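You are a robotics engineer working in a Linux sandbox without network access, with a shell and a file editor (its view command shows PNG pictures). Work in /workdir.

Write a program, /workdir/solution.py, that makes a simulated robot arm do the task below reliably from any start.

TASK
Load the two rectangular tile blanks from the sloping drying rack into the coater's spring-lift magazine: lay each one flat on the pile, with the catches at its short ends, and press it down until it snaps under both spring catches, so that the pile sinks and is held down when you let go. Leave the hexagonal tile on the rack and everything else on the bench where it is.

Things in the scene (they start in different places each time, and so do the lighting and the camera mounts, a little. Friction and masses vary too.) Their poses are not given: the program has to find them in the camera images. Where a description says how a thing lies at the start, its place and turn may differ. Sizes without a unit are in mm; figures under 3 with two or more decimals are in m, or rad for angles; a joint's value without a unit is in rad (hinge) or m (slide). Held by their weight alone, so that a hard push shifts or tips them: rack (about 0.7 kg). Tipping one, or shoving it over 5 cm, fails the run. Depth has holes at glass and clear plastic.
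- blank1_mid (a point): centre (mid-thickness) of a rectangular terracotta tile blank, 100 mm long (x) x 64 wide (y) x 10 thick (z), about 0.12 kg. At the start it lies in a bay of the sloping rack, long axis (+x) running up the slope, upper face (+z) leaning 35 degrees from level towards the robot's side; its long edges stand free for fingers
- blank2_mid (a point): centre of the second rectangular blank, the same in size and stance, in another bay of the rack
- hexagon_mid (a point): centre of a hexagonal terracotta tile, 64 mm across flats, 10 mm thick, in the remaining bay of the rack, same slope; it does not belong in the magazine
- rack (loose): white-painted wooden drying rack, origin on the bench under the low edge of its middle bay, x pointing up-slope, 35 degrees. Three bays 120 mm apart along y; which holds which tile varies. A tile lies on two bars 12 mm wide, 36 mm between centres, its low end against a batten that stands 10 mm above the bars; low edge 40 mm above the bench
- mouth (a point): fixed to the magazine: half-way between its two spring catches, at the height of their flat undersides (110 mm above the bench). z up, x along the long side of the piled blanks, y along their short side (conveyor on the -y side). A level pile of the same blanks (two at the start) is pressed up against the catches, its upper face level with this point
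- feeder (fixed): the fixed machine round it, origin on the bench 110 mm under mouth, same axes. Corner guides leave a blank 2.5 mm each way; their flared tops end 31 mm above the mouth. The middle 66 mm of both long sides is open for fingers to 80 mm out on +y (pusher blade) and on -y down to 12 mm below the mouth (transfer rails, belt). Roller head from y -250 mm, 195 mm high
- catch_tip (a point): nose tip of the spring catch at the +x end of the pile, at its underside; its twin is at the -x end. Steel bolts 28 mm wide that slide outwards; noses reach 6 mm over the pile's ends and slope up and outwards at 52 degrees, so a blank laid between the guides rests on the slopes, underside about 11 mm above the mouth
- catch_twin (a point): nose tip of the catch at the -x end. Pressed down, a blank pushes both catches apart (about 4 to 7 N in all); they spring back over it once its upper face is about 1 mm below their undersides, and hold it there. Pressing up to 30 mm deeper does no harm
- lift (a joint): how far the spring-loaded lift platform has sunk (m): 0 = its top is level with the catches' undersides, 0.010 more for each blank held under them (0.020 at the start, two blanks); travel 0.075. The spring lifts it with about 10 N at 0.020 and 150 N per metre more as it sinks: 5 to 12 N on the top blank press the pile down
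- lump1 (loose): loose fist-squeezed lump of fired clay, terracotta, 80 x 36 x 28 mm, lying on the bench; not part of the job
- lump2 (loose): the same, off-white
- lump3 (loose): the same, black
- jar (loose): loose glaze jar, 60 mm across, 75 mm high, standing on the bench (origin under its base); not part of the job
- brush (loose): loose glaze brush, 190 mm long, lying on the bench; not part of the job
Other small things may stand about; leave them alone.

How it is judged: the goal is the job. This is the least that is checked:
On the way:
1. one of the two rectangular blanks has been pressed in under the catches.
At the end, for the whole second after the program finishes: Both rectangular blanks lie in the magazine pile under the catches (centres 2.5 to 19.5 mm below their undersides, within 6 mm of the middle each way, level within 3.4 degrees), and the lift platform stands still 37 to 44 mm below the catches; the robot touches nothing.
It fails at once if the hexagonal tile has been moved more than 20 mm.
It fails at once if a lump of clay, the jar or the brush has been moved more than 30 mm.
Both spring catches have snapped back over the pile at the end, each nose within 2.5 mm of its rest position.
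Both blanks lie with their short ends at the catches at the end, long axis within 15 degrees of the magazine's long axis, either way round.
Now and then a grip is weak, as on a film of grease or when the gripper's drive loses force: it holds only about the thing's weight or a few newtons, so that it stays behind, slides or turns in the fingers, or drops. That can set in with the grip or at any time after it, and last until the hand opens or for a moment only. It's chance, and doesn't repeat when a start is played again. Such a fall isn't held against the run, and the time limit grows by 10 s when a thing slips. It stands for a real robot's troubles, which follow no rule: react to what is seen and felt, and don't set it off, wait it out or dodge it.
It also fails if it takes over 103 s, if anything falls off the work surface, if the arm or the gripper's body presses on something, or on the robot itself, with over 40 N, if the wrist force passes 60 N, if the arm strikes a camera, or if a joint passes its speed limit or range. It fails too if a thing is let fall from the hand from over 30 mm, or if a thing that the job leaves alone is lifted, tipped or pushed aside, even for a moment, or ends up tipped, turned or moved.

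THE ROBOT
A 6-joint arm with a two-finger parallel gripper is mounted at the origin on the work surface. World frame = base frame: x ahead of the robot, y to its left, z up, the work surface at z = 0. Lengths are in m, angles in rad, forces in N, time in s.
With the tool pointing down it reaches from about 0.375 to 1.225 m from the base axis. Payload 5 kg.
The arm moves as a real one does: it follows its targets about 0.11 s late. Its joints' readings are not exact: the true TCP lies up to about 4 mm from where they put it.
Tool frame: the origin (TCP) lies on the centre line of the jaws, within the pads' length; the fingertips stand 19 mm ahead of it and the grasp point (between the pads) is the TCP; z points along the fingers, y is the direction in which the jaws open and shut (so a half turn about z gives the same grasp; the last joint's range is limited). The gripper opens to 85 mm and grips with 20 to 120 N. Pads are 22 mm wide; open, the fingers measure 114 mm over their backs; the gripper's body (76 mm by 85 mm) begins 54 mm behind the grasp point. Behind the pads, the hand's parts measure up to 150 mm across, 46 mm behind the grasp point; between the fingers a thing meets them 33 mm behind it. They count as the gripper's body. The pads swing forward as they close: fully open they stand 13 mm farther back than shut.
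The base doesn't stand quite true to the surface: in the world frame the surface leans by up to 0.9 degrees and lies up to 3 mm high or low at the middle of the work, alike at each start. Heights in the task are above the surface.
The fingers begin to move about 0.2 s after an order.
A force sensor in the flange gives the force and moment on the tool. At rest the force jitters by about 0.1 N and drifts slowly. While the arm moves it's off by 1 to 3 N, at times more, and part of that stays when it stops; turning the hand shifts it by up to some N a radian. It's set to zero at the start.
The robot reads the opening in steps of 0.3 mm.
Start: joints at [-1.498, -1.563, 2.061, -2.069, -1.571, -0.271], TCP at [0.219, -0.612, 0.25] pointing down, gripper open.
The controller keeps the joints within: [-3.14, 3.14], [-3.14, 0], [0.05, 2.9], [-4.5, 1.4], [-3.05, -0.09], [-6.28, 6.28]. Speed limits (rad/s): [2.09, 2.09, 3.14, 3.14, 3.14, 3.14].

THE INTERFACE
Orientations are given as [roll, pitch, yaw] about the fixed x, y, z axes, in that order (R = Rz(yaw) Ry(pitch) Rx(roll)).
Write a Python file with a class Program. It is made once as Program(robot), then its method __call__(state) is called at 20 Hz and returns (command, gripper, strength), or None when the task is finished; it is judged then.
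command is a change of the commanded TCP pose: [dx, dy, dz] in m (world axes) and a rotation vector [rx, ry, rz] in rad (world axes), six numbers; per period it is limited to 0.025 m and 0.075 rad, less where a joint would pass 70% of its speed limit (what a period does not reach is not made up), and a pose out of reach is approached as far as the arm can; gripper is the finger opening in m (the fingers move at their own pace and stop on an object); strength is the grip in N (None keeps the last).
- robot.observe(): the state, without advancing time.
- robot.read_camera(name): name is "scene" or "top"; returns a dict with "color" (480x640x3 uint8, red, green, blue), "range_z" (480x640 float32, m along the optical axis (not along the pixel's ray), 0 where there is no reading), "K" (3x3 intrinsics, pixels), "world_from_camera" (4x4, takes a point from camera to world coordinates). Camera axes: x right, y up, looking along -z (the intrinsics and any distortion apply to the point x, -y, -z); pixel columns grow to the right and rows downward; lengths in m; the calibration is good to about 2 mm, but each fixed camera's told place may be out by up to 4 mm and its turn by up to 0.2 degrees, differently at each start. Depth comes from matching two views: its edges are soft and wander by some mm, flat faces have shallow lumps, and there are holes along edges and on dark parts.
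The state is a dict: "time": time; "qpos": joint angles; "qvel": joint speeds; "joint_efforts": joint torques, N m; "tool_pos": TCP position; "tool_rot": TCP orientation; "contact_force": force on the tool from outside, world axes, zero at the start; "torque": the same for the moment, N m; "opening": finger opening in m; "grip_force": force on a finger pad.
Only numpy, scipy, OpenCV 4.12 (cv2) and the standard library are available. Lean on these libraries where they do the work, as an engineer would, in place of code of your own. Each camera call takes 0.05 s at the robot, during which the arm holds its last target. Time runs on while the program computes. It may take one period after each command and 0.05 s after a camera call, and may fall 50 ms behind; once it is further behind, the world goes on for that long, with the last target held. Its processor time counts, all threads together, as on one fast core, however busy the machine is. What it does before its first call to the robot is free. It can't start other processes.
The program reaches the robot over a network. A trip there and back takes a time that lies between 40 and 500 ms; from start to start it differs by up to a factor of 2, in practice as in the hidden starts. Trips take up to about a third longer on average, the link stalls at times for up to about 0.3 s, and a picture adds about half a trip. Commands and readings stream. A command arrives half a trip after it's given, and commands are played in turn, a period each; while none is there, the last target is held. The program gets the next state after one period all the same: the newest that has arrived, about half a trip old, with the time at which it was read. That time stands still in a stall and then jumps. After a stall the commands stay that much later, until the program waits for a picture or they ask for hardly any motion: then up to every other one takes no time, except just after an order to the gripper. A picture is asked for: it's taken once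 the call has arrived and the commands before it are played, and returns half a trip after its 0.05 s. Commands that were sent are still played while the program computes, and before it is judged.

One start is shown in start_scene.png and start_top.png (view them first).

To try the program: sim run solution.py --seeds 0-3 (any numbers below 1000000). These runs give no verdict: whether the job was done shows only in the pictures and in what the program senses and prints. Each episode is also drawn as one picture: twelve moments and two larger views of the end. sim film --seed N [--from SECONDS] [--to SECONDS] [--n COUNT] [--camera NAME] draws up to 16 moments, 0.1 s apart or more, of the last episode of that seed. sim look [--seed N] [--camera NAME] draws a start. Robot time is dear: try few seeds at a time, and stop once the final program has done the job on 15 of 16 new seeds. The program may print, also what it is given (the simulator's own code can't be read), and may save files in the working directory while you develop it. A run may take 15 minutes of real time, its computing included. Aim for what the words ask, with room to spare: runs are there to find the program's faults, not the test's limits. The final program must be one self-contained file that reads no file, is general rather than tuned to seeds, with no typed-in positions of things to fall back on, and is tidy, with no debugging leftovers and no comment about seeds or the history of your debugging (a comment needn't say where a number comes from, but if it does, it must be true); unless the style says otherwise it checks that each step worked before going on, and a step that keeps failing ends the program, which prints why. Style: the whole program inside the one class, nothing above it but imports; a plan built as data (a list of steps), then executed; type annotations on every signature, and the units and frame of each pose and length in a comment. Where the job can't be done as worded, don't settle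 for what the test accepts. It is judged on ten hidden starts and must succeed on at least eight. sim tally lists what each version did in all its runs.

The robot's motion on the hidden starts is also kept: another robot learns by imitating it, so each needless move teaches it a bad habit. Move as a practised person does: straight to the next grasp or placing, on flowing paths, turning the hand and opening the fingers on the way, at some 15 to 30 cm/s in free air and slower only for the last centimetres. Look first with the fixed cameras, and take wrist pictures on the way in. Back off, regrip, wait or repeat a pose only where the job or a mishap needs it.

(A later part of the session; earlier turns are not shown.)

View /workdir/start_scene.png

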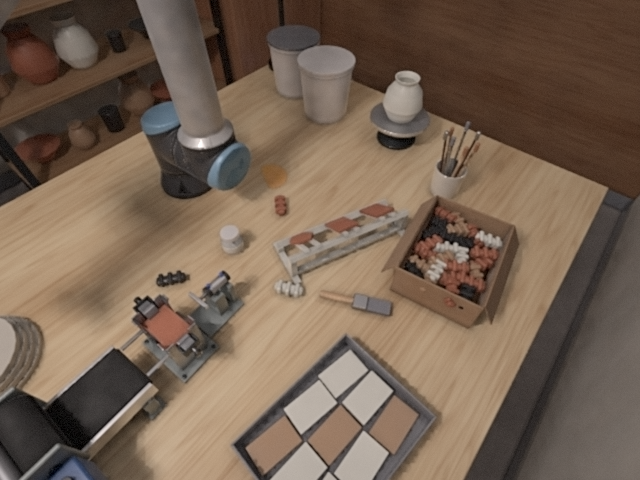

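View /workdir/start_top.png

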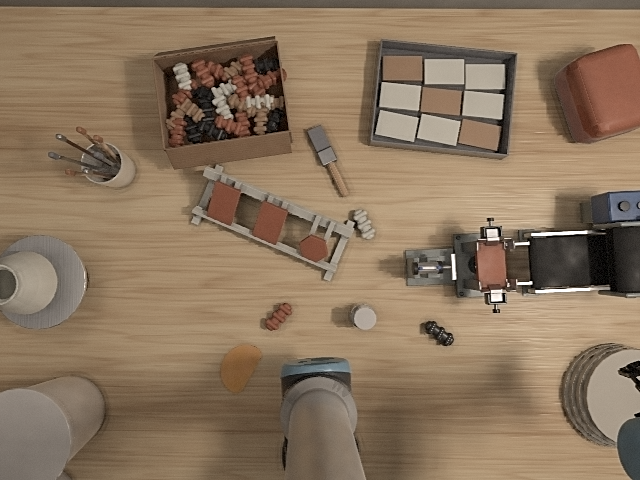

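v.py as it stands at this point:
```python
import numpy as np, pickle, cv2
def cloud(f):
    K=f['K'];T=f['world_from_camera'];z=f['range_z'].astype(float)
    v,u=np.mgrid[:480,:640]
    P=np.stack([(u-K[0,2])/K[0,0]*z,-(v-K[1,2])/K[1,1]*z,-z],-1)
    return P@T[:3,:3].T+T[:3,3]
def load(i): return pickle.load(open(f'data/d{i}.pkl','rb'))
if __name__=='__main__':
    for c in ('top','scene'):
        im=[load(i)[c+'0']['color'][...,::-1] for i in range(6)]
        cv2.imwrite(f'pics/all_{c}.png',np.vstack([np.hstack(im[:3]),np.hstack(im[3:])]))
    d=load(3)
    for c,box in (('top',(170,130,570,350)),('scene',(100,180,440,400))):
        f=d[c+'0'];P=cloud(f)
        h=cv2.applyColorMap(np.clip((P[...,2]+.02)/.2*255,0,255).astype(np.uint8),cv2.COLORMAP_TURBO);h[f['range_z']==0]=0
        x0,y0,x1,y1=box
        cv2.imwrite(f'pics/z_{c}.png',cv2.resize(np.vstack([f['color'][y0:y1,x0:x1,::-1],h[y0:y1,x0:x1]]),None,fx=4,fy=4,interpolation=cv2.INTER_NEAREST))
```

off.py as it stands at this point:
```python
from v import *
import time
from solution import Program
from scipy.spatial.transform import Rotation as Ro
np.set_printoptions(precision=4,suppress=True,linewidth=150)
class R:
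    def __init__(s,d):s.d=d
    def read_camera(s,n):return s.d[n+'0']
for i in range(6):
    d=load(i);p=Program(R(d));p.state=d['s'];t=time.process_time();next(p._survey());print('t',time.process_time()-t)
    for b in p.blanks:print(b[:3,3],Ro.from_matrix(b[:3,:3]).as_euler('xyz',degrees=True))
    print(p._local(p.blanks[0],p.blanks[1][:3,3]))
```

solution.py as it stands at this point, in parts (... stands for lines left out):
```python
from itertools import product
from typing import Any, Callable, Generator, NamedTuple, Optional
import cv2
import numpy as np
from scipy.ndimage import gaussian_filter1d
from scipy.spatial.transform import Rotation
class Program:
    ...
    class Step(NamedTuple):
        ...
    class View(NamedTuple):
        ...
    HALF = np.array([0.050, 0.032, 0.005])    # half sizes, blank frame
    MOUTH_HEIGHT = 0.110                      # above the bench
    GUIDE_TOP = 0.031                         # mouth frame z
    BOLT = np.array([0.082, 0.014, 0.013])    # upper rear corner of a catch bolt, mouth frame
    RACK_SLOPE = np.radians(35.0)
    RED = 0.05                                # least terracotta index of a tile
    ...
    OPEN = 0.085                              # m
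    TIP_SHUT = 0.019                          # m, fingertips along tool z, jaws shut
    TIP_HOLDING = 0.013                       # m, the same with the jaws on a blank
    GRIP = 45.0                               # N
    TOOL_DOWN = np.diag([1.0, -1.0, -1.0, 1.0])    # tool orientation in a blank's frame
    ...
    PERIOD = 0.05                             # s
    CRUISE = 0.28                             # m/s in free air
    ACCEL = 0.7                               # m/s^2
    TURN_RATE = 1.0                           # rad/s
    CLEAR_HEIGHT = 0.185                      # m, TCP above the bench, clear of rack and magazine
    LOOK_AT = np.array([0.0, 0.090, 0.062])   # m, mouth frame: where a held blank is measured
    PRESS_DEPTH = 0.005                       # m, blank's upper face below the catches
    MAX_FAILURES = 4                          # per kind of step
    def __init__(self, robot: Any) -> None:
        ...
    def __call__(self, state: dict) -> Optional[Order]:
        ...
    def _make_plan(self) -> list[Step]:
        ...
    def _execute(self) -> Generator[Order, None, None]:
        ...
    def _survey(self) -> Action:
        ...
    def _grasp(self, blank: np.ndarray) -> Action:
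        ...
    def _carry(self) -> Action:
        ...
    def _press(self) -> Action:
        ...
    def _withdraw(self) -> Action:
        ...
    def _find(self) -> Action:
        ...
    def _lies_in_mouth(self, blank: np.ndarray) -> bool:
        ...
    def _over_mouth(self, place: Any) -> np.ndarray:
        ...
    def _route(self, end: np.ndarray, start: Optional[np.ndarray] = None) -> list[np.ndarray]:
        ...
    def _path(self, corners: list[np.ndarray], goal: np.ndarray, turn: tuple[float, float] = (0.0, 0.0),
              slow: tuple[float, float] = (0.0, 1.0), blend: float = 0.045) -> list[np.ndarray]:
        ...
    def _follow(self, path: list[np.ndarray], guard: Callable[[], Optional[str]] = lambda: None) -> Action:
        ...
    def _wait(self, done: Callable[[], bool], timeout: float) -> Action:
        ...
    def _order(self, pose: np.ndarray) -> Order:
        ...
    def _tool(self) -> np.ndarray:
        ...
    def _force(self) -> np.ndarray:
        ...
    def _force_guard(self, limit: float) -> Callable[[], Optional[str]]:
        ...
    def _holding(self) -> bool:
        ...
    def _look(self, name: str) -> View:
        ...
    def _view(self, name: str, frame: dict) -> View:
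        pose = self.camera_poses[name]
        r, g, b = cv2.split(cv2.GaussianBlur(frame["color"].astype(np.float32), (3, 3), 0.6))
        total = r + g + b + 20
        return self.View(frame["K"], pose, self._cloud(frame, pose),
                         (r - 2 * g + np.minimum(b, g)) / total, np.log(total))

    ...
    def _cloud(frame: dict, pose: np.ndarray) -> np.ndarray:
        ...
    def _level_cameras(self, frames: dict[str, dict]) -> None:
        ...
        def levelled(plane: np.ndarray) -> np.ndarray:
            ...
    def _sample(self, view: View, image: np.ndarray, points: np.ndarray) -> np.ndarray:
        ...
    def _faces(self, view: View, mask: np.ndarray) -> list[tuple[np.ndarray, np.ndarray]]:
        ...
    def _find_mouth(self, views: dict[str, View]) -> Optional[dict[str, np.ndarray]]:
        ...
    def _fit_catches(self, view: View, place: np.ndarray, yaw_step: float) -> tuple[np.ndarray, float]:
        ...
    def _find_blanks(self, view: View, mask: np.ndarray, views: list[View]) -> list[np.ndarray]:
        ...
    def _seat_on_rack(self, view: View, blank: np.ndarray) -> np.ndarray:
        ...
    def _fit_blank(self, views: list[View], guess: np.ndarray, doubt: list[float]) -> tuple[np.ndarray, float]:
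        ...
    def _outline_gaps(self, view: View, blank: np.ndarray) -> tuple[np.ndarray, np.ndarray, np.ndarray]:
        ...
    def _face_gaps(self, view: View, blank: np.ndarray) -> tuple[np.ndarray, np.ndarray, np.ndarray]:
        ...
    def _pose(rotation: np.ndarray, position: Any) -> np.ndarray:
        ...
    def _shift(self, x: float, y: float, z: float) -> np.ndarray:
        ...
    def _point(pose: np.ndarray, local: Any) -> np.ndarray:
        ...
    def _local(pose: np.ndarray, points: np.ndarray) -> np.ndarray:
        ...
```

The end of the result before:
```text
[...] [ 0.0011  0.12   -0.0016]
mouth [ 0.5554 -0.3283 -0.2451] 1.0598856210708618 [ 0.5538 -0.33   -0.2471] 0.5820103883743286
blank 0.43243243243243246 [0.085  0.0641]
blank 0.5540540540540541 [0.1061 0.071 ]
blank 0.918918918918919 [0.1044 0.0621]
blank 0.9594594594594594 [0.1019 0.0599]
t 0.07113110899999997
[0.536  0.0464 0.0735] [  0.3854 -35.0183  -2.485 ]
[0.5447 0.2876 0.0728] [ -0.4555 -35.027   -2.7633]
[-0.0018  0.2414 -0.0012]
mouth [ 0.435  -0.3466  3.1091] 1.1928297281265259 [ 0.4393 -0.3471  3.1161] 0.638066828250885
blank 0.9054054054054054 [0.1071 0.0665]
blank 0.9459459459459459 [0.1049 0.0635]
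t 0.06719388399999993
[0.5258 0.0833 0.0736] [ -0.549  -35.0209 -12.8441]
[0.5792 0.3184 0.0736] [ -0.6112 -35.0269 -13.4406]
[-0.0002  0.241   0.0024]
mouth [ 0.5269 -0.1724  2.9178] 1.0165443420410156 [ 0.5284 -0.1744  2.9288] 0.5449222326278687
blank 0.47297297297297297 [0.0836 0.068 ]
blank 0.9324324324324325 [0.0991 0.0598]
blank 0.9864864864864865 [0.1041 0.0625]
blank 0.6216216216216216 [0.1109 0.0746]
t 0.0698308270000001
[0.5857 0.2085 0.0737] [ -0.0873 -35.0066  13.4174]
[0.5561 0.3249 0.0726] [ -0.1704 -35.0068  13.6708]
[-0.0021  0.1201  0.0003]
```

```bash
cd /workdir; cat > ov.py <<'E'
from v import *
from solution import Program
def overlay(p,view,color,blank,half=32,k=8):
    def px(X):
        l=p._local(view.pose,X);return np.stack([view.K[0,2]-view.K[0,0]*l[...,0]/l[...,2],view.K[1,2]+view.K[1,1]*l[...,1]/l[...,2]],-1)
    c=px(blank[:3,3]).astype(int);o=c-half
    im=cv2.resize(color[o[1]:o[1]+2*half,o[0]:o[0]+2*half,::-1],None,fx=k,fy=k,interpolation=cv2.INTER_CUBIC)
    s,d,g=p._outline_gaps(view,blank)
    for a,b,gg in zip(s,d,g):
        cv2.circle(im,tuple(((px(p._point(blank,a))-o+.5)*k).astype(int).tolist()),1,(0,255,0),-1)
        if np.isfinite(gg):cv2.circle(im,tuple(((px(p._point(blank,a+b*gg))-o+.5)*k).astype(int).tolist()),2,(255,0,0),-1)
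    return im
class R:
    def __init__(s,d):s.d=d
    def read_camera(s,n):return s.d[n+'0']
if __name__=='__main__':
    ims=[]
    for i in range(6):
        d=load(i);p=Program(R(d));p.state=d['s'];next(p._survey())
        ims.append(np.vstack([overlay(p,p.first_views[c],d[c+'0']['color'],b,26,6) for c in('top','scene') for b in p.blanks]))
    cv2.imwrite('pics/ov.png',np.hstack(ims))
E
python3 ov.py >/dev/null
```

View /workdir/pics/ov.png

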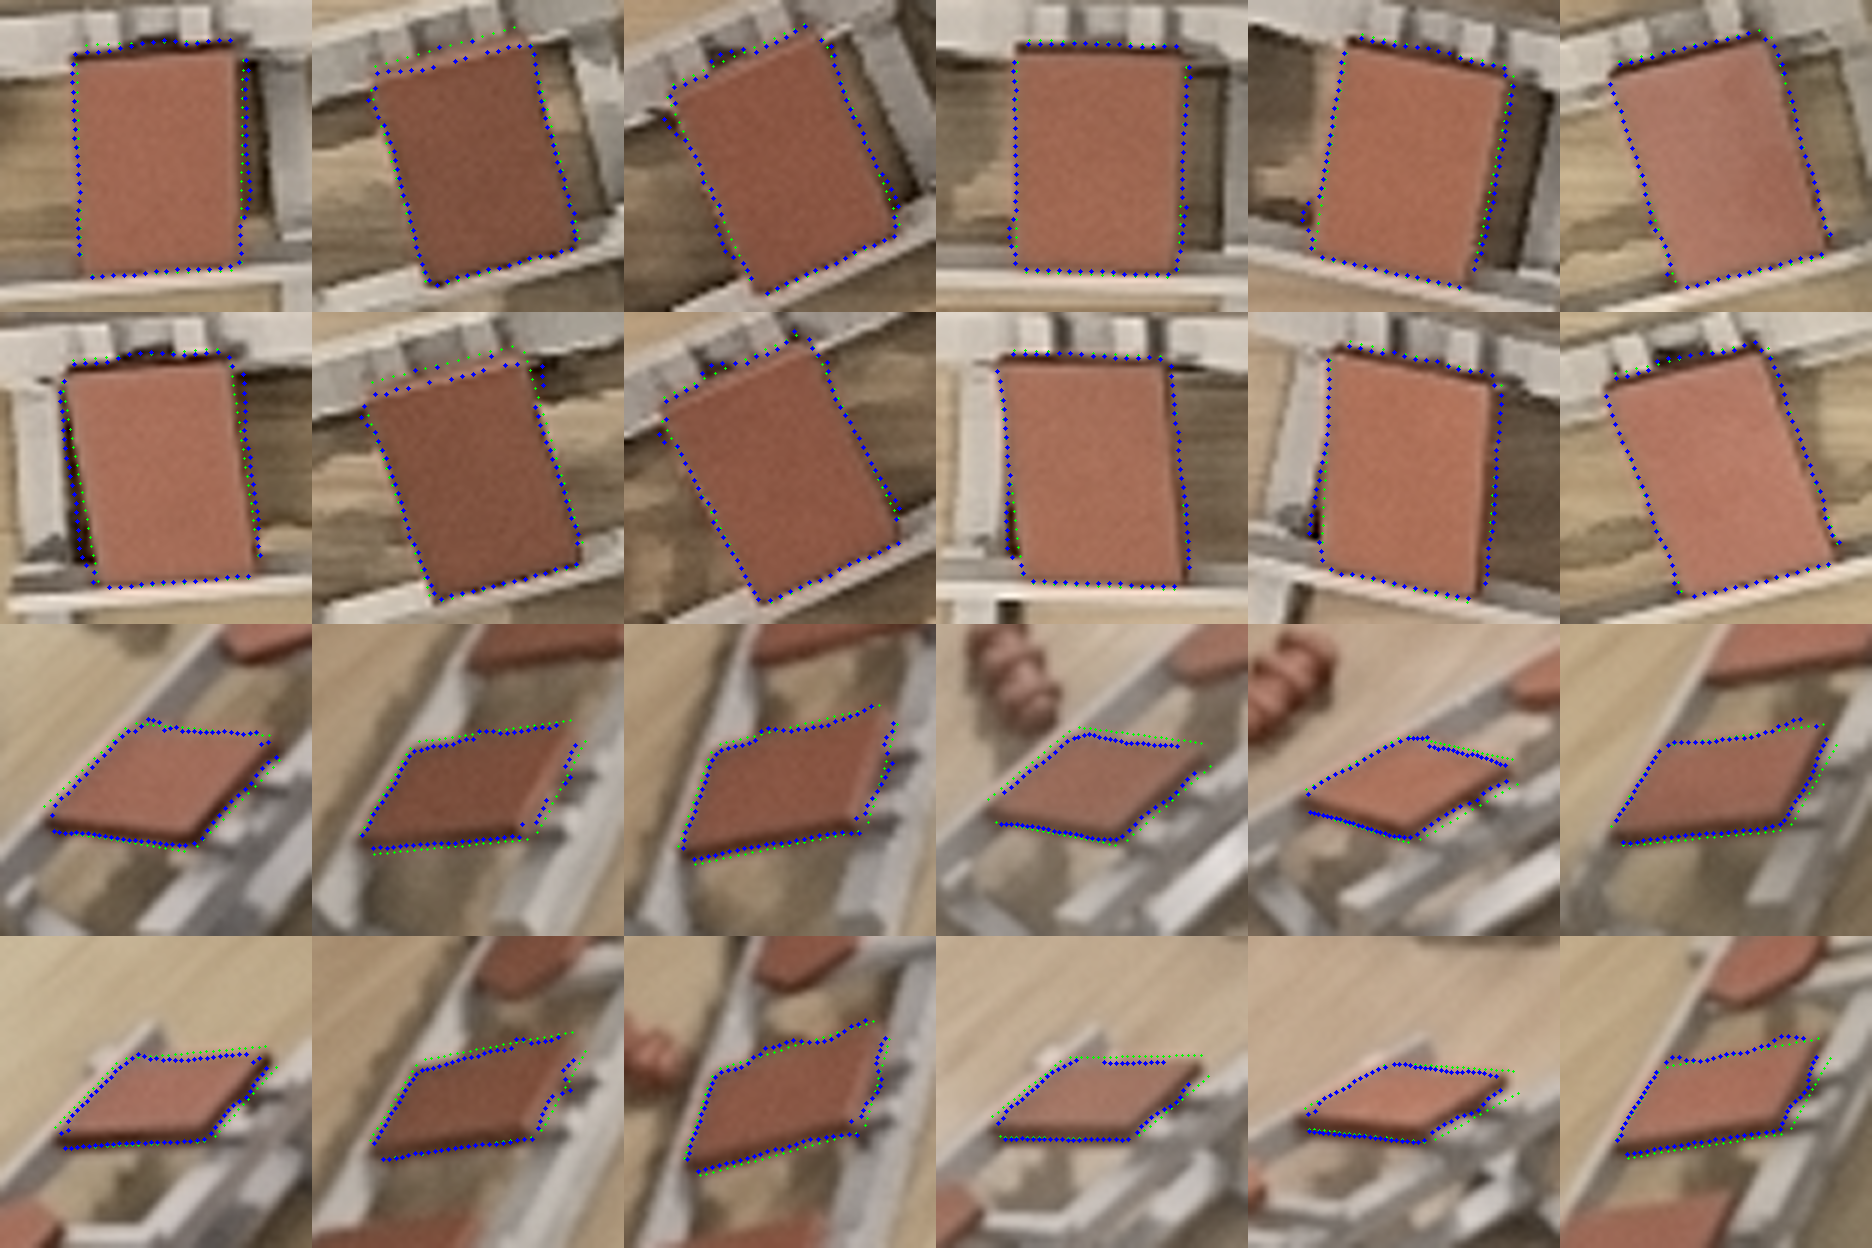

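```bash
cd /workdir; sed -i 's|/ total, np.log(total))|/ np.maximum(total, 220), np.log(total))|' solution.py; OMP_NUM_THREADS=1 python3 off.py | grep -v mouth
cat > devtail.py <<'E'

import pickle as _pk
_Base = Program
class _Rob:
    def __init__(s, r, o): s.r = r; s.o = o
    def observe(s): return s.r.observe()
    def read_camera(s, n):
        f = s.r.read_camera(n); s.o.pics.append((n, f, s.r.observe(), s.o.held.copy())); return f
class Program(_Base):
    def __init__(self, robot):
        self.pics = []; self.log = []
        _Base.__init__(self, _Rob(robot, self))
    def __call__(self, state):
        try:
            o = _Base.__call__(self, state)
        except Exception:
            import traceback; print(traceback.format_exc()); o = None
        if o is not None and 'inject' in globals(): o = inject(self, o)
        g = self.script; names = []
        while g is not None and getattr(g, 'gi_code', None): names.append(g.gi_code.co_name); g = g.gi_yieldfrom
        self.log.append((self.state, self.target.copy(), self.opening, names[1:], self.held.copy()))
        if o is None:
            tag = '%d_%d' % (self.mouth[0, 3] * 1e3, -self.mouth[1, 3] * 1e3); print('log', tag)
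            _pk.dump(dict(log=self.log, pics=self.pics, mouth=self.mouth, bw=self.bench_from_world, cams=self.camera_poses), open('logs/%s.pkl' % tag, 'wb'))
        return o
E
mkdir -p logs; cat solution.py devtail.py > dev.py; sim run dev.py --seeds 0-1; ls pics
```

```text
blank 0.9864864864864865 [0.1021 0.0618]
blank 0.7837837837837838 [0.1049 0.0658]
blank 0.5945945945945946 [0.1021 0.0688]
t 0.055773530000000016
[ 0.5572 -0.0353  0.0737] [ -0.0135 -35.0097   1.1568]
[0.5435 0.2061 0.0731] [  0.1982 -35.0184   3.0621]
[-0.0075  0.2416  0.0047]
blank 0.4864864864864865 [0.1058 0.0683]
blank 0.8648648648648649 [0.1017 0.0608]
blank 0.8108108108108109 [0.1001 0.063 ]
t 0.05421680199999998
[0.5577 0.0328 0.0741] [  0.0059 -35.0153  16.7369]
[0.5248 0.1477 0.0757] [ -0.3585 -35.0082  15.6932]
[0.0022 0.1195 0.0004]
blank 0.8648648648648649 [0.1074 0.064 ]
blank 0.5 [0.1087 0.073 ]
blank 0.9324324324324325 [0.1069 0.0628]
t 0.04767121699999999
[0.5704 0.0355 0.0735] [  0.0396 -35.0149  25.6391]
[0.52   0.1444 0.0729] [  0.0025 -35.0101  26.1562]
[ 0.0011  0.12   -0.0015]
blank 0.32432432432432434 [0.0826 0.0643]
blank 0.5675675675675675 [0.1061 0.0687]
blank 0.918918918918919 [0.1044 0.0621]
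blank 0.9594594594594594 [0.1019 0.0599]
t 0.054802870000000004
[0.5357 0.0464 0.0735] [  0.3704 -35.0185  -2.4849]
[0.5445 0.2876 0.0728] [ -0.4529 -35.0272  -2.7615]
[-0.0018  0.2414 -0.0011]
blank 0.9054054054054054 [0.1071 0.0665]
blank 0.9459459459459459 [0.1049 0.0635]
t 0.06145487300000002
[0.5258 0.0833 0.0736] [ -0.5497 -35.0212 -12.8521]
[0.5792 0.3184 0.0736] [ -0.6285 -35.0267 -13.4436]
[-0.0002  0.241   0.0025]
blank 0.9324324324324325 [0.0991 0.0598]
blank 1.0 [0.1036 0.0624]
blank 0.6891891891891891 [0.1109 0.0728]
t 0.06737143499999998
[0.5858 0.2085 0.0737] [ -0.102  -35.0065  13.4372]
[0.5561 0.3248 0.0725] [ -0.1893 -35.0091  13.6838]
[-0.0022  0.1201  0.0003]
seed 0: ran (5.08 s, 0.07 s of it while the program computed)
  peaks (forces smoothed over 0.04 s; joint_speed as a share of its limit): {'wrist_N': 2.5, 'joint_speed': 0.43}
  printed:
    mouth [ 0.55551694 -0.32826225  2.89561746] 1.060015320777893 [ 0.55351694 -0.32996225  2.89561746] 0.5828695297241211
    blank 0.32432432432432434 [0.08261682 0.06432252]
    blank 0.5675675675675675 [0.10614253 0.06874153]
    blank 0.918918918918919 [0.10441859 0.06211442]
    blank 0.9594594594594594 [0.10186386 0.05993404]
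    3.4 s, grasp: the hand met something
    3.5 s, find: no
    3.5 s, find: no
    3.5 s, find: no
    3.6 s, find: no
    Giving up: 'find' keeps failing.
    log 554_329
seed 1: ran (21.67 s, 0.07 s of it while the program computed)
  peaks (forces smoothed over 0.04 s; joint_speed as a share of its limit): {'wrist_N': 10.93, 'joint_speed': 0.47}
  printed:
    mouth [ 0.40382181 -0.28630148  0.12967135] 1.0235306024551392 [ 0.40602181 -0.29130148  0.12667135] 0.6433287262916565
    blank 0.9864864864864865 [0.10209972 0.06175044]
    blank 0.7837837837837838 [0.10490857 0.06580219]
    blank 0.5945945945945946 [0.10212519 0.06881741]
    held 0.3783783783783784 [-2.5 -3.4 -2.1] [-0.   0.4  0.3]
    held 0.4189189189189189 [-4.7 -2.7 -1.9] [-0.2  0.6  0.1]
    Both blanks are held under the catches.
    log 404_288
seed 0 drawn, picture: /workdir/pics/film_8_0.png
seed 1 drawn, picture: /workdir/pics/film_8_1.png
2 run
all_scene.png
all_top.png
avg.png
film_8_0.png
film_8_1.png
mag_s.png
mag_t.png
ov.png
rect.png
red.png
res.png
z_scene.png
z_top.png
```

View /workdir/pics/film_8_1.png

```bash
cd /workdir; cat > lg.py <<'E'
import pickle,sys,numpy as np
from scipy.spatial.transform import Rotation as Ro
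np.set_printoptions(precision=1,suppress=True,linewidth=170,floatmode='fixed',sign=' ')
d=pickle.load(open(f'logs/{sys.argv[1]}.pkl','rb'));t0,t1=float(sys.argv[2]),float(sys.argv[3]);k=int(sys.argv[4]) if len(sys.argv)>4 else 1
M=np.linalg.inv(d['mouth'])
for s,T,o,n,h in d['log'][::k]:
    if t0<=s['time']<=t1:
        p=(M@d['bw']@np.r_[s['tool_pos'],1])[:3]
        print('%.2f'%s['time'],'/'.join(n),(M@T)[:3,3]*1e3,p*1e3,'F',M[:3,:3]@s['contact_force'],'op %.1f %.0f gf %.1f'%(s['opening']*1e3,o*1e3,s['grip_force']),'q3 %.2f'%s['qpos'][2])
E
python3 lg.py 554_329 0 4 2; python3 lg.py 404_288 3 11
```

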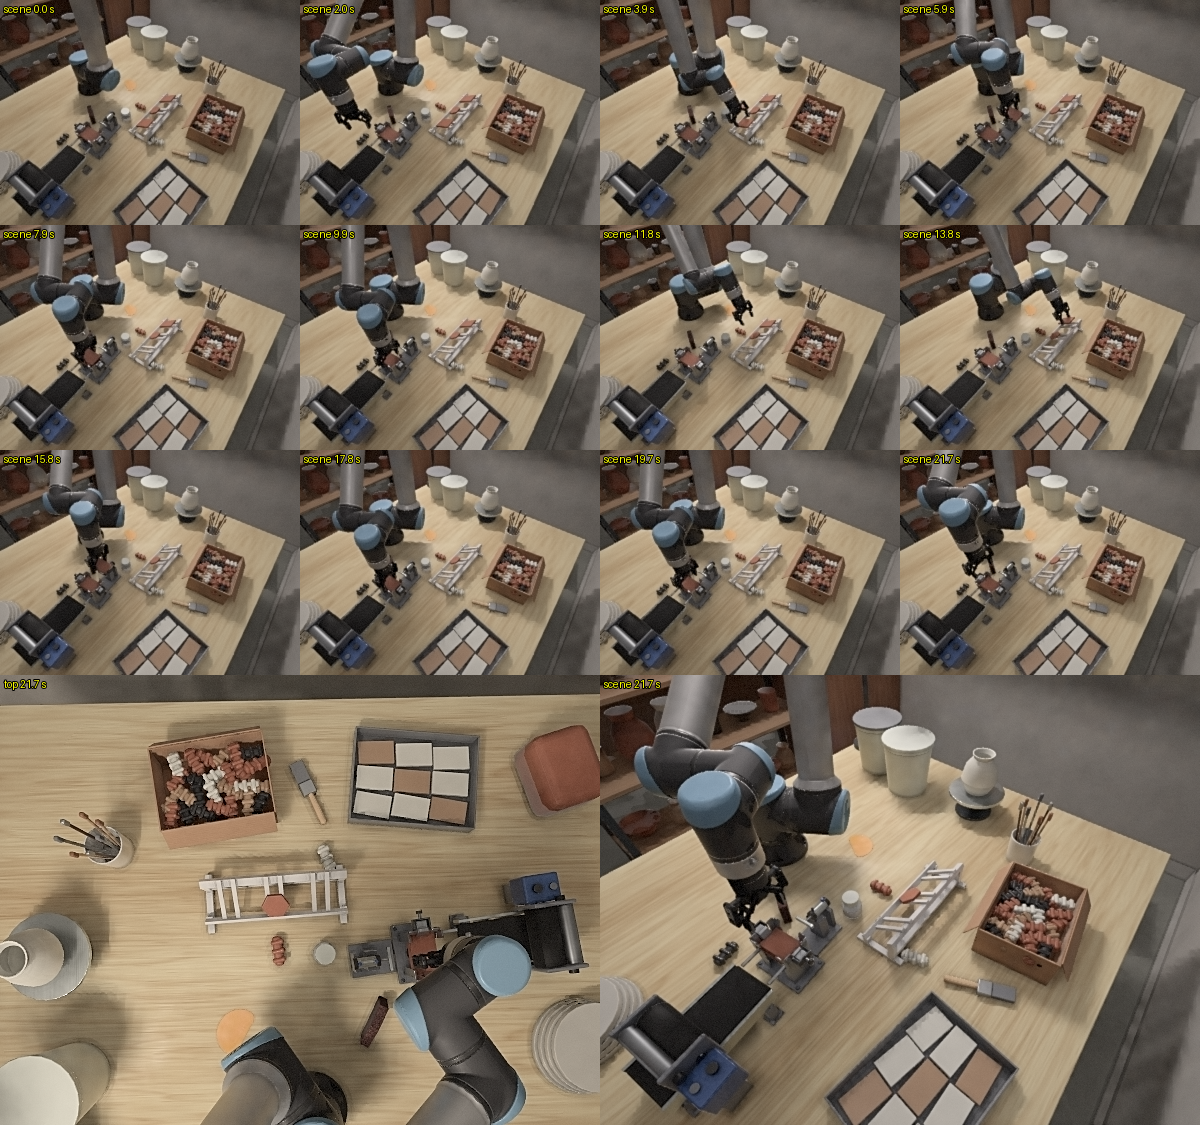

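```text
0.00 _survey [-258.5 -354.5  142.1] [-258.5 -354.5  142.1] F [ 0.0  0.0  0.0] op 85.4 85 gf 0.0 q3 2.06
0.63 _grasp/_follow [-258.3 -352.9  141.8] [-258.5 -354.5  142.1] F [-0.0 -0.0 -0.2] op 85.4 85 gf 0.0 q3 2.06
0.72 _grasp/_follow [-257.4 -346.3  140.8] [-258.5 -354.5  142.1] F [-0.0  0.1  0.1] op 85.4 85 gf 0.0 q3 2.06
0.85 _grasp/_follow [-255.4 -332.7  138.6] [-258.5 -354.3  142.1] F [ 0.1 -0.6  0.2] op 85.4 85 gf 0.0 q3 2.06
0.94 _grasp/_follow [-252.4 -312.1  135.4] [-258.3 -352.6  141.8] F [-0.2 -2.0 -0.2] op 85.1 85 gf 0.0 q3 2.06
1.04 _grasp/_follow [-248.6 -286.0  131.3] [-257.3 -346.3  140.8] F [-0.3 -0.9  0.8] op 85.1 85 gf 0.0 q3 2.07
1.12 _grasp/_follow [-244.6 -258.6  127.0] [-255.8 -336.1  139.2] F [-0.6 -0.9  0.0] op 85.1 85 gf 0.0 q3 2.09
1.23 _grasp/_follow [-240.6 -231.3  122.7] [-253.1 -317.6  136.3] F [ 0.2 -1.2  0.2] op 85.1 85 gf 0.0 q3 2.11
1.34 _grasp/_follow [-236.6 -203.9  118.4] [-248.8 -289.0  131.9] F [-0.9 -0.2 -1.9] op 85.1 85 gf 0.0 q3 2.15
1.46 _grasp/_follow [-232.7 -176.5  114.1] [-244.8 -261.1  127.5] F [-0.3 -1.6 -1.1] op 85.1 85 gf 0.0 q3 2.19
1.52 _grasp/_follow [-228.7 -149.1  109.8] [-242.4 -245.2  125.1] F [-1.6 -0.4  0.5] op 85.1 85 gf 0.0 q3 2.22
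1.65 _grasp/_follow [-224.7 -121.7  105.5] [-237.6 -211.9  119.8] F [-0.7  0.8  1.2] op 85.1 85 gf 0.0 q3 2.27
1.75 _grasp/_follow [-220.7  -94.4  101.2] [-233.6 -184.5  115.5] F [-1.4  0.6 -1.0] op 85.1 85 gf 0.0 q3 2.31
1.82 _grasp/_follow [-216.7  -67.0   96.9] [-230.6 -164.0  112.3] F [-1.6 -0.3 -0.0] op 85.1 85 gf 0.0 q3 2.34
1.93 _grasp/_follow [-212.8  -39.6   92.6] [-226.6 -136.6  108.0] F [-0.3  0.3 -0.6] op 85.1 85 gf 0.0 q3 2.38
2.04 _grasp/_follow [-208.8  -12.2   88.3] [-222.0 -104.7  103.0] F [-1.4 -0.3 -1.2] op 85.1 85 gf 0.0 q3 2.42
2.12 _grasp/_follow [-204.8   15.2   84.0] [-219.0  -84.1   99.7] F [-4.0 -1.7  0.4] op 85.1 85 gf 0.0 q3 2.45
2.23 _grasp/_follow [-200.8   42.5   79.7] [-214.3  -52.2   94.7] F [-4.2 -0.6 -0.8] op 85.1 85 gf 0.0 q3 2.50
2.34 _grasp/_follow [-196.8   69.9   75.4] [-210.0  -22.5   90.0] F [-3.9 -0.4 -1.6] op 85.1 85 gf 0.0 q3 2.54
2.44 _grasp/_follow [-192.8   97.3   71.1] [-206.0    4.8   85.7] F [-5.2 -0.8 -3.4] op 85.1 85 gf 0.0 q3 2.58
2.52 _grasp/_follow [-188.9  124.7   66.8] [-202.7   27.6   82.1] F [-6.9 -3.5 -2.2] op 85.1 85 gf 0.0 q3 2.60
2.65 _grasp/_follow [-184.9  152.1   62.5] [-197.7   61.8   76.7] F [-5.2 -3.0 -2.4] op 85.1 85 gf 0.0 q3 2.64
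2.73 _grasp/_follow [-180.9  179.4   58.2] [-194.3   84.6   73.1] F [-5.4 -2.1 -5.0] op 85.1 85 gf 0.0 q3 2.67
2.85 _grasp/_follow [-176.9  206.8   53.9] [-189.6  116.5   68.0] F [-5.7 -5.4 -2.3] op 85.1 85 gf 0.0 q3 2.70
2.94 _grasp/_follow [-172.9  234.2   49.6] [-185.9  141.6   64.0] F [-5.6 -3.2 -3.8] op 85.1 85 gf 0.0 q3 2.72
3.04 _grasp/_follow [-169.0  261.6   45.3] [-181.9  168.9   59.8] F [-7.4 -5.2 -2.3] op 85.1 85 gf 0.0 q3 2.75
3.15 _grasp/_follow [-165.0  288.9   41.0] [-177.6  198.5   55.1] F [-6.7 -5.3 -4.9] op 85.1 85 gf 0.0 q3 2.77
3.25 _grasp/_follow [-160.4  315.9   35.8] [-173.6  225.9   50.8] F [-6.9 -6.6 -3.7] op 85.1 85 gf 0.0 q3 2.78
3.34 _grasp/_follow [-153.1  337.6   26.3] [-169.9  250.9   46.9] F [-6.8 -7.8 -5.4] op 85.1 85 gf 0.0 q3 2.79
3.45 _find [-153.1  337.6   26.3] [-165.7  280.6   42.3] F [-8.0 -6.9 -3.4] op 85.1 85 gf 0.0 q3 2.79
3.54 _find [-153.1  337.6   26.3] [-161.6  305.2   37.8] F [-6.9 -7.0 -6.6] op 85.1 85 gf 0.0 q3 2.79
3.05 _grasp/_follow [ 132.3  224.1   28.1] [  81.4  155.6   48.8] F [-1.1  5.2  1.6] op 85.1 85 gf 0.0 q3 2.73
3.09 _grasp/_follow [ 140.3  229.8   21.4] [  87.8  165.0   46.8] F [-1.0  7.4  0.8] op 85.1 85 gf 0.0 q3 2.73
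3.14 _grasp/_follow [ 147.7  233.1   13.6] [  95.6  176.3   44.5] F [-0.9  7.2  3.3] op 85.1 85 gf 0.0 q3 2.74
3.19 _grasp/_follow [ 154.2  234.4    5.8] [ 103.4  187.7   41.9] F [ 0.1  6.9  1.3] op 85.1 85 gf 0.0 q3 2.74
3.23 _grasp/_follow [159.3 234.4  -1.1] [ 110.1  196.9   39.6] F [ 0.1  8.2  1.5] op 85.1 85 gf 0.0 q3 2.74
3.28 _grasp/_follow [163.2 234.0  -6.8] [ 118.1  207.2   36.1] F [-0.2  8.9  2.7] op 85.1 85 gf 0.0 q3 2.74
3.33 _grasp/_follow [166.2 233.7 -11.0] [ 126.3  216.3   31.6] F [-2.0  8.8  2.2] op 85.1 85 gf 0.0 q3 2.74
3.39 _grasp/_follow [168.3 233.4 -14.1] [ 135.6  224.4   24.8] F [-0.4  8.0  3.5] op 85.1 85 gf 0.0 q3 2.74
3.43 _grasp/_follow [170.1 233.2 -16.7] [ 141.9  228.5   19.1] F [-0.2  8.6  4.4] op 85.1 85 gf 0.0 q3 2.73
3.50 _grasp/_follow [171.8 233.0 -19.1] [ 150.9  232.2    9.5] F [-0.9  9.3  2.3] op 84.9 85 gf 0.0 q3 2.73
3.54 _grasp/_follow [173.6 232.8 -21.6] [ 155.5  233.2    3.6] F [-1.9  8.5  1.5] op 84.9 85 gf 0.0 q3 2.72
3.60 _grasp/_follow [175.3 232.7 -24.0] [160.8 233.6  -3.5] F [-0.2  8.1  0.9] op 84.9 85 gf 0.0 q3 2.72
3.64 _grasp/_follow [176.9 232.5 -26.4] [163.7 233.6  -7.7] F [ 0.5  7.9  1.1] op 84.9 85 gf 0.0 q3 2.71
3.68 _grasp/_follow [178.2 232.3 -28.2] [166.1 233.5 -11.0] F [-0.8  8.2  1.6] op 84.9 85 gf 0.0 q3 2.71
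3.74 _grasp/_follow [179.0 232.3 -29.3] [168.7 233.3 -14.8] F [ 0.1  8.3  3.0] op 84.9 85 gf 0.0 q3 2.71
3.77 _grasp/_follow [179.3 232.2 -29.8] [170.1 233.2 -16.7] F [-0.5  8.6  3.0] op 84.9 85 gf 0.0 q3 2.71
3.83 _grasp/_wait [179.3 232.2 -29.8] [171.9 233.0 -19.3] F [-0.7  8.1  2.5] op 84.9 50 gf 0.0 q3 2.71
3.89 _grasp/_wait [179.3 232.2 -29.8] [174.2 232.8 -22.6] F [-1.1  7.9  3.3] op 84.9 50 gf 0.0 q3 2.70
3.94 _grasp/_wait [179.3 232.2 -29.8] [175.8 232.6 -24.9] F [-1.2  8.0  1.9] op 84.9 50 gf 0.0 q3 2.70
3.99 _grasp/_wait [179.3 232.2 -29.8] [177.2 232.4 -26.9] F [-1.5  8.3  2.9] op 84.9 50 gf 0.0 q3 2.70
4.03 _grasp/_wait [179.3 232.2 -29.8] [178.1 232.3 -28.1] F [-0.9  8.4  2.6] op 84.9 50 gf 0.0 q3 2.70
4.09 _grasp/_wait [179.3 232.2 -29.8] [178.8 232.2 -29.1] F [-0.7  8.6  2.5] op 84.9 50 gf 0.0 q3 2.70
4.13 _grasp/_wait [179.3 232.2 -29.8] [179.0 232.2 -29.5] F [-0.7  8.2  2.7] op 84.9 50 gf 0.0 q3 2.70
4.20 _grasp/_wait [179.3 232.2 -29.8] [179.2 232.2 -29.7] F [-0.9  8.1  3.0] op 84.9 50 gf 0.0 q3 2.70
4.24 _grasp/_wait [179.3 232.2 -29.8] [179.2 232.2 -29.8] F [-0.6  8.5  3.0] op 82.7 50 gf 0.0 q3 2.70
4.29 _grasp/_wait [179.3 232.2 -29.8] [179.2 232.2 -29.8] F [-0.9  8.4  2.9] op 76.2 50 gf 0.0 q3 2.70
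4.34 _grasp/_wait [179.3 232.2 -29.8] [179.3 232.2 -29.8] F [-2.3  8.5  4.0] op 69.4 50 gf 1.0 q3 2.70
4.38 _carry/_follow [179.1 232.2 -29.5] [179.3 232.3 -29.8] F [-19.0   8.1  24.7] op 63.4 50 gf 20.6 q3 2.70
4.43 _carry/_follow [178.6 232.3 -28.4] [179.5 232.1 -29.4] F [-4.0  8.9 12.2] op 62.6 50 gf 47.2 q3 2.70
4.48 _carry/_follow [177.4 232.4 -26.2] [179.5 232.1 -29.4] F [-4.0  9.2 12.0] op 62.6 50 gf 47.2 q3 2.70
4.53 _carry/_follow [175.5 232.6 -22.4] [179.5 232.1 -29.4] F [-3.5  9.3 11.7] op 62.6 50 gf 47.2 q3 2.70
4.60 _carry/_follow [172.7 232.9 -17.0] [179.5 232.1 -29.4] F [-3.4  9.1 11.3] op 62.6 50 gf 47.2 q3 2.70
4.65 _carry/_follow [169.1 233.3 -10.0] [179.5 232.1 -29.3] F [-0.0  8.0  7.7] op 62.6 50 gf 48.0 q3 2.70
4.70 _carry/_follow [164.8 233.8  -1.4] [179.2 232.1 -29.1] F [ 0.9  7.4  1.6] op 62.6 50 gf 49.2 q3 2.70
4.71 _carry/_follow [ 160.2  234.3    9.0] [179.1 232.1 -29.0] F [ 1.3  7.1  1.4] op 62.6 50 gf 49.2 q3 2.70
4.76 _carry/_follow [ 156.2  234.8   20.8] [178.5 232.2 -28.0] F [ 1.3  7.5  1.2] op 62.6 50 gf 49.2 q3 2.70
4.83 _carry/_follow [ 153.4  235.1   32.6] [176.3 232.5 -24.4] F [ 0.0  8.2  0.7] op 62.6 50 gf 49.2 q3 2.70
4.90 _carry/_follow [ 152.0  235.2   43.1] [173.2 232.9 -18.4] F [-0.2  8.3  0.2] op 62.6 50 gf 49.2 q3 2.70
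4.93 _carry/_follow [ 151.2  234.8   52.0] [171.1 233.1 -14.3] F [-0.6  8.0  0.1] op 62.6 50 gf 49.2 q3 2.70
4.98 _carry/_follow [ 149.5  233.3   59.2] [167.4 233.4  -7.0] F [-1.6  6.9  1.4] op 62.6 50 gf 49.2 q3 2.71
5.03 _carry/_follow [ 146.3  230.2   64.8] [ 163.4  233.8    1.9] F [-1.5  7.6  0.7] op 62.6 50 gf 49.2 q3 2.71
5.09 _carry/_follow [ 141.3  225.4   69.2] [ 158.9  234.3   14.0] F [-1.7  8.6  1.1] op 62.6 50 gf 49.2 q3 2.70
5.12 _carry/_follow [ 134.4  218.8   72.0] [ 156.8  234.5   21.3] F [-0.6  7.3  1.6] op 62.6 50 gf 49.2 q3 2.69
5.19 _carry/_follow [ 126.0  210.8   73.5] [ 153.9  234.7   35.7] F [-0.5  7.9  2.9] op 62.6 50 gf 49.2 q3 2.68
5.23 _carry/_follow [ 116.5  201.7   73.7] [ 152.7  234.4   43.8] F [  0.7  10.2   1.2] op 62.6 50 gf 49.2 q3 2.66
5.28 _carry/_follow [ 106.5  192.1   73.5] [ 150.9  233.3   52.4] F [-0.2  8.1  0.9] op 62.6 50 gf 49.2 q3 2.65
5.34 _carry/_follow [  96.4  182.4   73.2] [ 147.8  230.6   60.3] F [ 0.2  8.4  1.6] op 62.6 50 gf 49.2 q3 2.63
5.39 _carry/_follow [  86.3  172.7   72.8] [ 143.5  226.7   65.5] F [ 0.1  9.2  0.3] op 62.6 50 gf 49.2 q3 2.62
5.45 _carry/_follow [  76.2  163.0   72.5] [ 136.5  220.1   69.5] F [ 2.0  9.4  1.1] op 62.6 50 gf 49.2 q3 2.60
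5.49 _carry/_follow [  66.1  153.4   72.2] [ 130.2  214.1   71.3] F [ 2.1  9.3  1.4] op 62.6 50 gf 49.2 q3 2.59
5.54 _carry/_follow [  56.0  143.7   71.8] [ 121.7  205.8   72.4] F [ 3.2  8.6  2.5] op 62.6 50 gf 49.2 q3 2.58
5.59 _carry/_follow [  45.9  134.0   71.5] [ 112.3  196.8   72.7] F [  2.6  10.0   0.2] op 62.6 50 gf 49.2 q3 2.56
5.65 _carry/_follow [  36.2  124.7   71.2] [ 100.9  185.8   72.7] F [ 3.5  8.7 -1.1] op 62.6 50 gf 49.2 q3 2.55
5.70 _carry/_follow [  27.3  116.2   70.9] [  90.9  176.2   72.5] F [ 1.5  8.1 -1.0] op 62.6 50 gf 49.2 q3 2.53
5.73 _carry/_follow [  19.7  108.9   70.7] [  84.2  169.8   72.3] F [ 2.1 10.5 -0.1] op 62.6 50 gf 49.2 q3 2.52
5.78 _carry/_follow [  13.3  102.8   70.4] [  74.1  160.1   72.0] F [ 3.5  9.3 -1.3] op 62.6 50 gf 49.2 q3 2.51
5.85 _carry/_follow [  8.2  97.9  70.3] [  60.6  147.3   71.7] F [ 3.2  8.7 -0.8] op 62.6 50 gf 49.2 q3 2.49
5.90 _carry/_follow [  4.4  94.2  70.1] [  50.6  137.7   71.4] F [ 2.4  9.4 -1.1] op 62.6 50 gf 49.2 q3 2.48
5.95 _carry/_follow [  1.9  91.8  70.1] [  41.0  128.5   71.2] F [ 1.9  8.7 -2.0] op 62.6 50 gf 49.2 q3 2.47
6.00 _carry/_follow [  0.6  90.6  70.0] [  32.0  120.0   71.0] F [ 1.5  6.5 -0.2] op 62.6 50 gf 49.2 q3 2.47
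6.05 _carry/_follow [  0.1  90.1  70.0] [  24.0  112.4   70.8] F [ 3.9  6.8  0.0] op 62.6 50 gf 49.2 q3 2.46
6.09 _carry/_follow [  0.0  90.0  70.0] [  18.2  107.0   70.6] F [ 3.6  8.7 -1.2] op 62.6 50 gf 49.2 q3 2.46
6.13 _carry/_wait [  0.0  90.0  70.0] [  13.2  102.3   70.4] F [ 4.1  8.7 -1.6] op 62.6 50 gf 49.2 q3 2.46
6.18 _carry/_wait [  0.0  90.0  70.0] [  8.4  97.8  70.2] F [ 3.2  8.1 -1.0] op 62.6 50 gf 49.2 q3 2.46
6.57 _press/_follow [  0.0  89.7  70.0] [-0.0 90.1 69.9] F [ 3.9  8.9 -1.5] op 62.6 50 gf 49.2 q3 2.46
6.62 _press/_follow [  0.0  88.5  70.0] [-0.1 90.1 69.9] F [ 3.9  9.3 -1.2] op 62.6 50 gf 49.2 q3 2.46
6.67 _press/_follow [  0.1  86.0  70.1] [-0.1 90.1 69.9] F [ 3.9  8.6 -1.7] op 62.6 50 gf 49.2 q3 2.46
6.72 _press/_follow [  0.2  81.7  70.2] [-0.1 90.1 69.9] F [ 3.8  8.7 -1.6] op 62.6 50 gf 49.2 q3 2.46
6.77 _press/_follow [  0.4  75.6  70.4] [-0.1 90.1 69.9] F [ 3.8  8.7 -1.2] op 62.6 50 gf 49.2 q3 2.46
6.82 _press/_follow [  0.7  67.7  70.5] [-0.1 89.9 69.9] F [ 3.8  9.2 -1.9] op 62.6 50 gf 49.2 q3 2.46
6.86 _press/_follow [  0.9  58.1  70.8] [-0.0 89.4 69.9] F [ 4.0  9.6 -1.5] op 62.6 50 gf 49.2 q3 2.46
6.90 _press/_follow [  1.3  47.0  71.1] [-0.0 88.7 69.9] F [ 3.6  9.4 -1.8] op 62.6 50 gf 49.2 q3 2.46
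6.94 _press/_follow [  1.6  35.6  71.3] [  0.0  87.4  69.9] F [ 3.7 10.4 -1.3] op 62.6 50 gf 49.2 q3 2.46
7.00 _press/_follow [  1.9  25.5  71.4] [  0.1  83.9  70.0] F [ 3.3  9.8 -1.5] op 62.6 50 gf 49.2 q3 2.46
7.06 _press/_follow [  2.1  17.1  70.6] [  0.3  78.1  70.2] F [ 3.5  9.7 -2.0] op 62.6 50 gf 49.2 q3 2.45
7.09 _press/_follow [  2.3  10.8  68.1] [  0.5  73.8  70.3] F [ 3.2 10.5 -1.5] op 62.6 50 gf 49.2 q3 2.45
7.14 _press/_follow [  2.4   6.6  63.7] [  0.7  65.8  70.5] F [ 3.4 11.2 -1.2] op 62.6 50 gf 49.2 q3 2.44
7.22 _press/_follow [  2.5   4.3  58.2] [  1.2  51.1  70.9] F [ 3.7  9.9 -2.3] op 62.6 50 gf 49.2 q3 2.43
7.28 _press/_follow [  2.5   3.5  53.1] [  1.6  38.8  71.2] F [ 3.6  6.8 -2.0] op 62.6 50 gf 49.2 q3 2.42
7.32 _press/_follow [  2.5   3.4  49.5] [  1.9  30.5  71.2] F [ 2.6  6.9 -0.7] op 62.6 50 gf 49.2 q3 2.41
7.37 _press/_follow [  2.5   3.4  47.2] [  2.2  21.7  70.4] F [ 2.3  7.4  0.4] op 62.6 50 gf 49.2 q3 2.40
7.41 _press/_follow [  2.5   3.4  45.3] [  2.3  15.7  68.8] F [ 2.8  6.7  0.1] op 62.6 50 gf 49.2 q3 2.40
7.46 _press/_follow [  2.5   3.4  43.6] [  2.5  10.2  65.4] F [ 4.0  7.2  1.0] op 62.6 50 gf 49.2 q3 2.39
7.52 _press/_follow [  2.5   3.4  41.8] [  2.6   6.3  60.1] F [ 3.0  7.5 -0.4] op 62.6 50 gf 49.2 q3 2.40
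7.56 _press/_follow [  2.5   3.4  40.1] [  2.5   4.9  56.2] F [ 3.0  7.4 -1.7] op 62.6 50 gf 49.2 q3 2.40
7.61 _press/_follow [  2.5   3.4  38.3] [  2.5   4.1  52.1] F [ 3.2  8.3 -2.3] op 62.6 50 gf 49.2 q3 2.40
7.67 _press/_follow [  2.5   3.4  36.6] [  2.4   3.8  48.6] F [ 3.2  7.1 -1.5] op 62.6 50 gf 49.2 q3 2.41
7.72 _press/_follow [  2.5   3.4  34.8] [  2.4   3.6  45.9] F [ 3.8  8.1 -0.9] op 62.6 50 gf 49.2 q3 2.41
7.76 _press/_follow [  2.5   3.4  33.1] [  2.5   3.6  44.6] F [ 3.5  7.3 -0.2] op 62.6 50 gf 49.2 q3 2.41
7.83 _press/_follow [  2.5   3.4  31.3] [  2.5   3.5  42.2] F [ 3.2  9.3  0.0] op 62.6 50 gf 49.2 q3 2.41
7.86 _press/_follow [  2.5   3.4  29.6] [  2.5   3.5  41.0] F [ 3.3  8.4 -1.3] op 62.6 50 gf 49.2 q3 2.41
7.92 _press/_follow [  2.5   3.4  27.8] [  2.5   3.5  39.0] F [ 2.7  8.0 -0.7] op 62.6 50 gf 49.2 q3 2.42
7.97 _press/_follow [  2.5   3.4  26.1] [  2.5   3.5  36.9] F [ 3.9  7.6 -0.1] op 62.6 50 gf 49.2 q3 2.42
8.02 _press/_follow [  2.5   3.4  24.3] [  2.5   3.3  35.6] F [ 3.2  5.4  2.4] op 62.6 50 gf 49.3 q3 2.42
8.07 _press/_follow [  2.5   3.4  22.6] [  2.7   2.9  33.9] F [ 2.7  2.8  4.3] op 62.6 50 gf 49.4 q3 2.42
8.12 _press/_follow [  2.5   3.4  20.8] [  2.8   2.7  32.6] F [ 3.8  3.0  1.2] op 62.6 50 gf 49.1 q3 2.42
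8.17 _press/_follow [  2.5   3.4  19.1] [  2.7   2.7  30.8] F [ 3.7  1.2  0.3] op 62.6 50 gf 49.1 q3 2.42
8.22 _press/_follow [  2.5   3.4  17.3] [  2.7   2.7  28.8] F [ 3.0  1.5  0.4] op 62.6 50 gf 49.2 q3 2.43
8.28 _press/_follow [  2.5   3.4  15.6] [  2.7   2.7  27.0] F [ 1.1  2.9  4.7] op 62.6 50 gf 49.7 q3 2.43
8.32 _press/_follow [  2.5   3.4  13.8] [  2.7   2.6  25.7] F [ 2.6  3.9  5.7] op 62.6 50 gf 49.8 q3 2.43
8.35 _press/_follow [  2.5   3.4  12.1] [  2.8   2.6  24.5] F [ 3.0  4.2  5.9] op 62.6 50 gf 49.8 q3 2.43
8.38 _press/_follow [  2.5   3.4  10.3] [  2.8   2.6  23.4] F [ 3.1  4.4  6.7] op 62.6 50 gf 49.9 q3 2.43
8.43 _press/_follow [ 2.5  3.4  8.6] [  2.8   2.6  21.7] F [ 3.8  5.0  6.3] op 62.6 50 gf 49.9 q3 2.43
8.49 _press/_follow [ 2.5  3.4  6.8] [  2.9   2.6  19.6] F [ 6.4  4.4  2.8] op 62.6 50 gf 49.5 q3 2.43
8.53 _press/_follow [ 2.5  3.4  5.1] [  2.8   2.6  18.1] F [ 3.5  3.2  0.0] op 62.6 50 gf 49.3 q3 2.44
8.62 _press/_follow [ 2.5  3.4  3.4] [  2.8   2.6  15.2] F [ 2.5  6.2  7.4] op 62.6 50 gf 50.6 q3 2.44
8.67 _press/_follow [ 2.5  3.4  2.0] [  2.8   2.6  13.5] F [ 1.8  6.2  7.8] op 62.6 50 gf 50.6 q3 2.44
8.72 _press/_follow [ 2.5  3.4  1.0] [  2.8   2.6  11.8] F [ 2.0  5.9  7.8] op 62.6 50 gf 50.7 q3 2.44
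8.78 _press/_follow [ 2.5  3.4  0.3] [ 2.8  2.6  9.7] F [ 2.3  6.0  8.1] op 62.6 50 gf 50.7 q3 2.44
8.82 _press/_follow [ 2.5  3.4  0.1] [ 2.8  2.6  8.0] F [ 2.1  5.5  8.7] op 62.6 50 gf 50.7 q3 2.45
8.87 _press/_wait [ 2.5  3.4  0.1] [ 2.8  2.6  6.5] F [ 2.8  5.4  7.5] op 62.6 85 gf 50.6 q3 2.45
8.93 _press/_wait [ 2.5  3.4  0.1] [ 2.8  2.6  4.6] F [ 1.6  5.8  7.9] op 62.6 85 gf 50.7 q3 2.45
8.96 _press/_wait [ 2.5  3.4  0.1] [ 2.8  2.6  3.7] F [ 1.8  5.9  8.1] op 62.6 85 gf 50.7 q3 2.45
9.00 _press/_wait [ 2.5  3.4  0.1] [ 2.8  2.6  2.7] F [ 2.4  5.4  8.3] op 62.6 85 gf 50.7 q3 2.45
9.06 _press/_wait [ 2.5  3.4  0.1] [ 2.8  2.6  1.7] F [ 2.6  5.3  8.1] op 62.6 85 gf 50.7 q3 2.45
9.11 _press/_wait [ 2.5  3.4  0.1] [ 2.8  2.6  1.2] F [ 2.5  5.1  8.5] op 62.6 85 gf 50.7 q3 2.45
9.15 _press/_wait [ 2.5  3.4  0.1] [ 2.8  2.6  1.0] F [ 2.7  5.7  8.9] op 62.6 85 gf 50.8 q3 2.45
9.19 _press/_wait [ 2.5  3.4  0.1] [ 2.8  2.6  0.9] F [ 2.3  5.6  8.9] op 62.6 85 gf 50.8 q3 2.45
9.27 _press/_wait [ 2.5  3.4  0.1] [ 2.8  2.6  0.8] F [ 4.2  8.5  0.8] op 66.1 85 gf 0.0 q3 2.45
9.62 _grasp/_follow [ 2.5  3.4  0.4] [ 2.5  3.4  0.1] F [ 3.5  8.3  0.6] op 84.9 85 gf 0.0 q3 2.45
9.66 _grasp/_follow [ 2.5  3.4  1.7] [ 2.5  3.4  0.1] F [ 2.9  8.3  0.6] op 84.9 85 gf 0.0 q3 2.45
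9.72 _grasp/_follow [ 2.5  3.4  4.2] [ 2.5  3.4  0.1] F [ 3.7  8.1  0.3] op 84.9 85 gf 0.0 q3 2.45
9.77 _grasp/_follow [ 2.5  3.4  8.5] [ 2.5  3.4  0.1] F [ 3.7  8.3  0.5] op 84.9 85 gf 0.0 q3 2.45
9.83 _grasp/_follow [  2.5   3.4  14.6] [ 2.5  3.4  0.2] F [ 3.6  8.4  0.3] op 84.9 85 gf 0.0 q3 2.45
9.88 _grasp/_follow [  2.5   3.4  22.4] [ 2.5  3.5  0.3] F [ 3.5  8.6  0.3] op 84.9 85 gf 0.0 q3 2.45
9.93 _grasp/_follow [  2.6   3.5  32.0] [ 2.5  3.5  1.2] F [ 3.9  8.7 -0.6] op 84.9 85 gf 0.0 q3 2.45
9.98 _grasp/_follow [  2.7   4.0  42.4] [ 2.5  3.5  3.0] F [ 3.6  8.9 -1.4] op 84.9 85 gf 0.0 q3 2.45
10.03 _grasp/_follow [  3.4   6.1  51.8] [ 2.4  3.6  5.5] F [ 3.6  8.2 -1.4] op 84.9 85 gf 0.0 q3 2.45
10.04 _grasp/_follow [  4.6   9.9  59.4] [ 2.4  3.6  6.9] F [ 4.5  7.8 -0.9] op 84.9 85 gf 0.0 q3 2.45
10.13 _grasp/_follow [  6.5  15.6  65.0] [  2.4   3.6  17.5] F [ 4.1  8.1 -1.0] op 84.9 85 gf 0.0 q3 2.44
10.17 _grasp/_follow [  9.0  23.5  68.8] [  2.5   3.6  22.8] F [ 3.2  8.9  0.1] op 84.9 85 gf 0.0 q3 2.43
10.23 _grasp/_follow [ 12.1  33.4  70.7] [  2.8   4.0  34.9] F [ 3.5  7.5  1.4] op 84.9 85 gf 0.0 q3 2.42
10.26 _grasp/_follow [ 15.9  45.1  70.9] [  2.9   4.4  39.6] F [ 4.4  7.7  2.6] op 84.9 85 gf 0.0 q3 2.42
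10.32 _grasp/_follow [ 20.0  58.0  69.9] [  3.8   6.4  50.2] F [ 4.0  5.8  0.7] op 84.9 85 gf 0.0 q3 2.41
10.38 _grasp/_follow [ 24.3  71.3  68.7] [  4.9   9.9  57.1] F [ 3.6  6.8  0.6] op 84.9 85 gf 0.0 q3 2.40
10.41 _grasp/_follow [ 28.5  84.5  67.5] [  6.0  13.3  61.0] F [ 3.2  6.6  0.3] op 84.9 85 gf 0.0 q3 2.40
10.46 _grasp/_follow [ 32.8  97.8  66.2] [  8.2  19.9  65.7] F [ 3.4  6.8  1.3] op 84.9 85 gf 0.0 q3 2.40
10.53 _grasp/_follow [  37.0  111.1   65.0] [ 12.6  33.4  69.5] F [ 3.1  6.6 -0.1] op 84.9 85 gf 0.0 q3 2.41
10.57 _grasp/_follow [  41.3  124.4   63.8] [ 15.3  41.9  70.2] F [ 3.1  7.2 -0.2] op 84.9 85 gf 0.0 q3 2.41
10.61 _grasp/_follow [  45.5  137.7   62.5] [ 17.8  49.5  70.1] F [ 4.4  6.7 -0.2] op 84.9 85 gf 0.0 q3 2.42
10.68 _grasp/_follow [  49.8  150.9   61.3] [ 23.1  66.0  69.1] F [ 1.9  6.8  0.5] op 84.9 85 gf 0.0 q3 2.44
10.73 _grasp/_follow [  54.0  164.2   60.1] [ 27.9  81.2  67.8] F [ 2.2  7.6 -0.3] op 84.9 85 gf 0.0 q3 2.45
10.78 _grasp/_follow [  58.3  177.5   58.8] [ 32.1  94.4  66.6] F [ 3.6 10.7 -0.4] op 84.9 85 gf 0.0 q3 2.47
10.83 _grasp/_follow [  62.6  190.8   57.6] [  36.3  107.6   65.4] F [  1.2  10.2   1.2] op 84.9 85 gf 0.0 q3 2.48
10.88 _grasp/_follow [  66.8  204.1   56.4] [  39.9  118.7   64.4] F [ 1.9  8.1  1.3] op 84.9 85 gf 0.0 q3 2.49
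10.91 _grasp/_follow [  71.1  217.3   55.1] [  42.7  127.5   63.5] F [ 3.4  8.7  1.9] op 84.9 85 gf 0.0 q3 2.50
10.94 _grasp/_follow [  75.3  230.6   53.9] [  45.5  136.4   62.7] F [ 3.3  9.6  3.0] op 84.9 85 gf 0.0 q3 2.51
```

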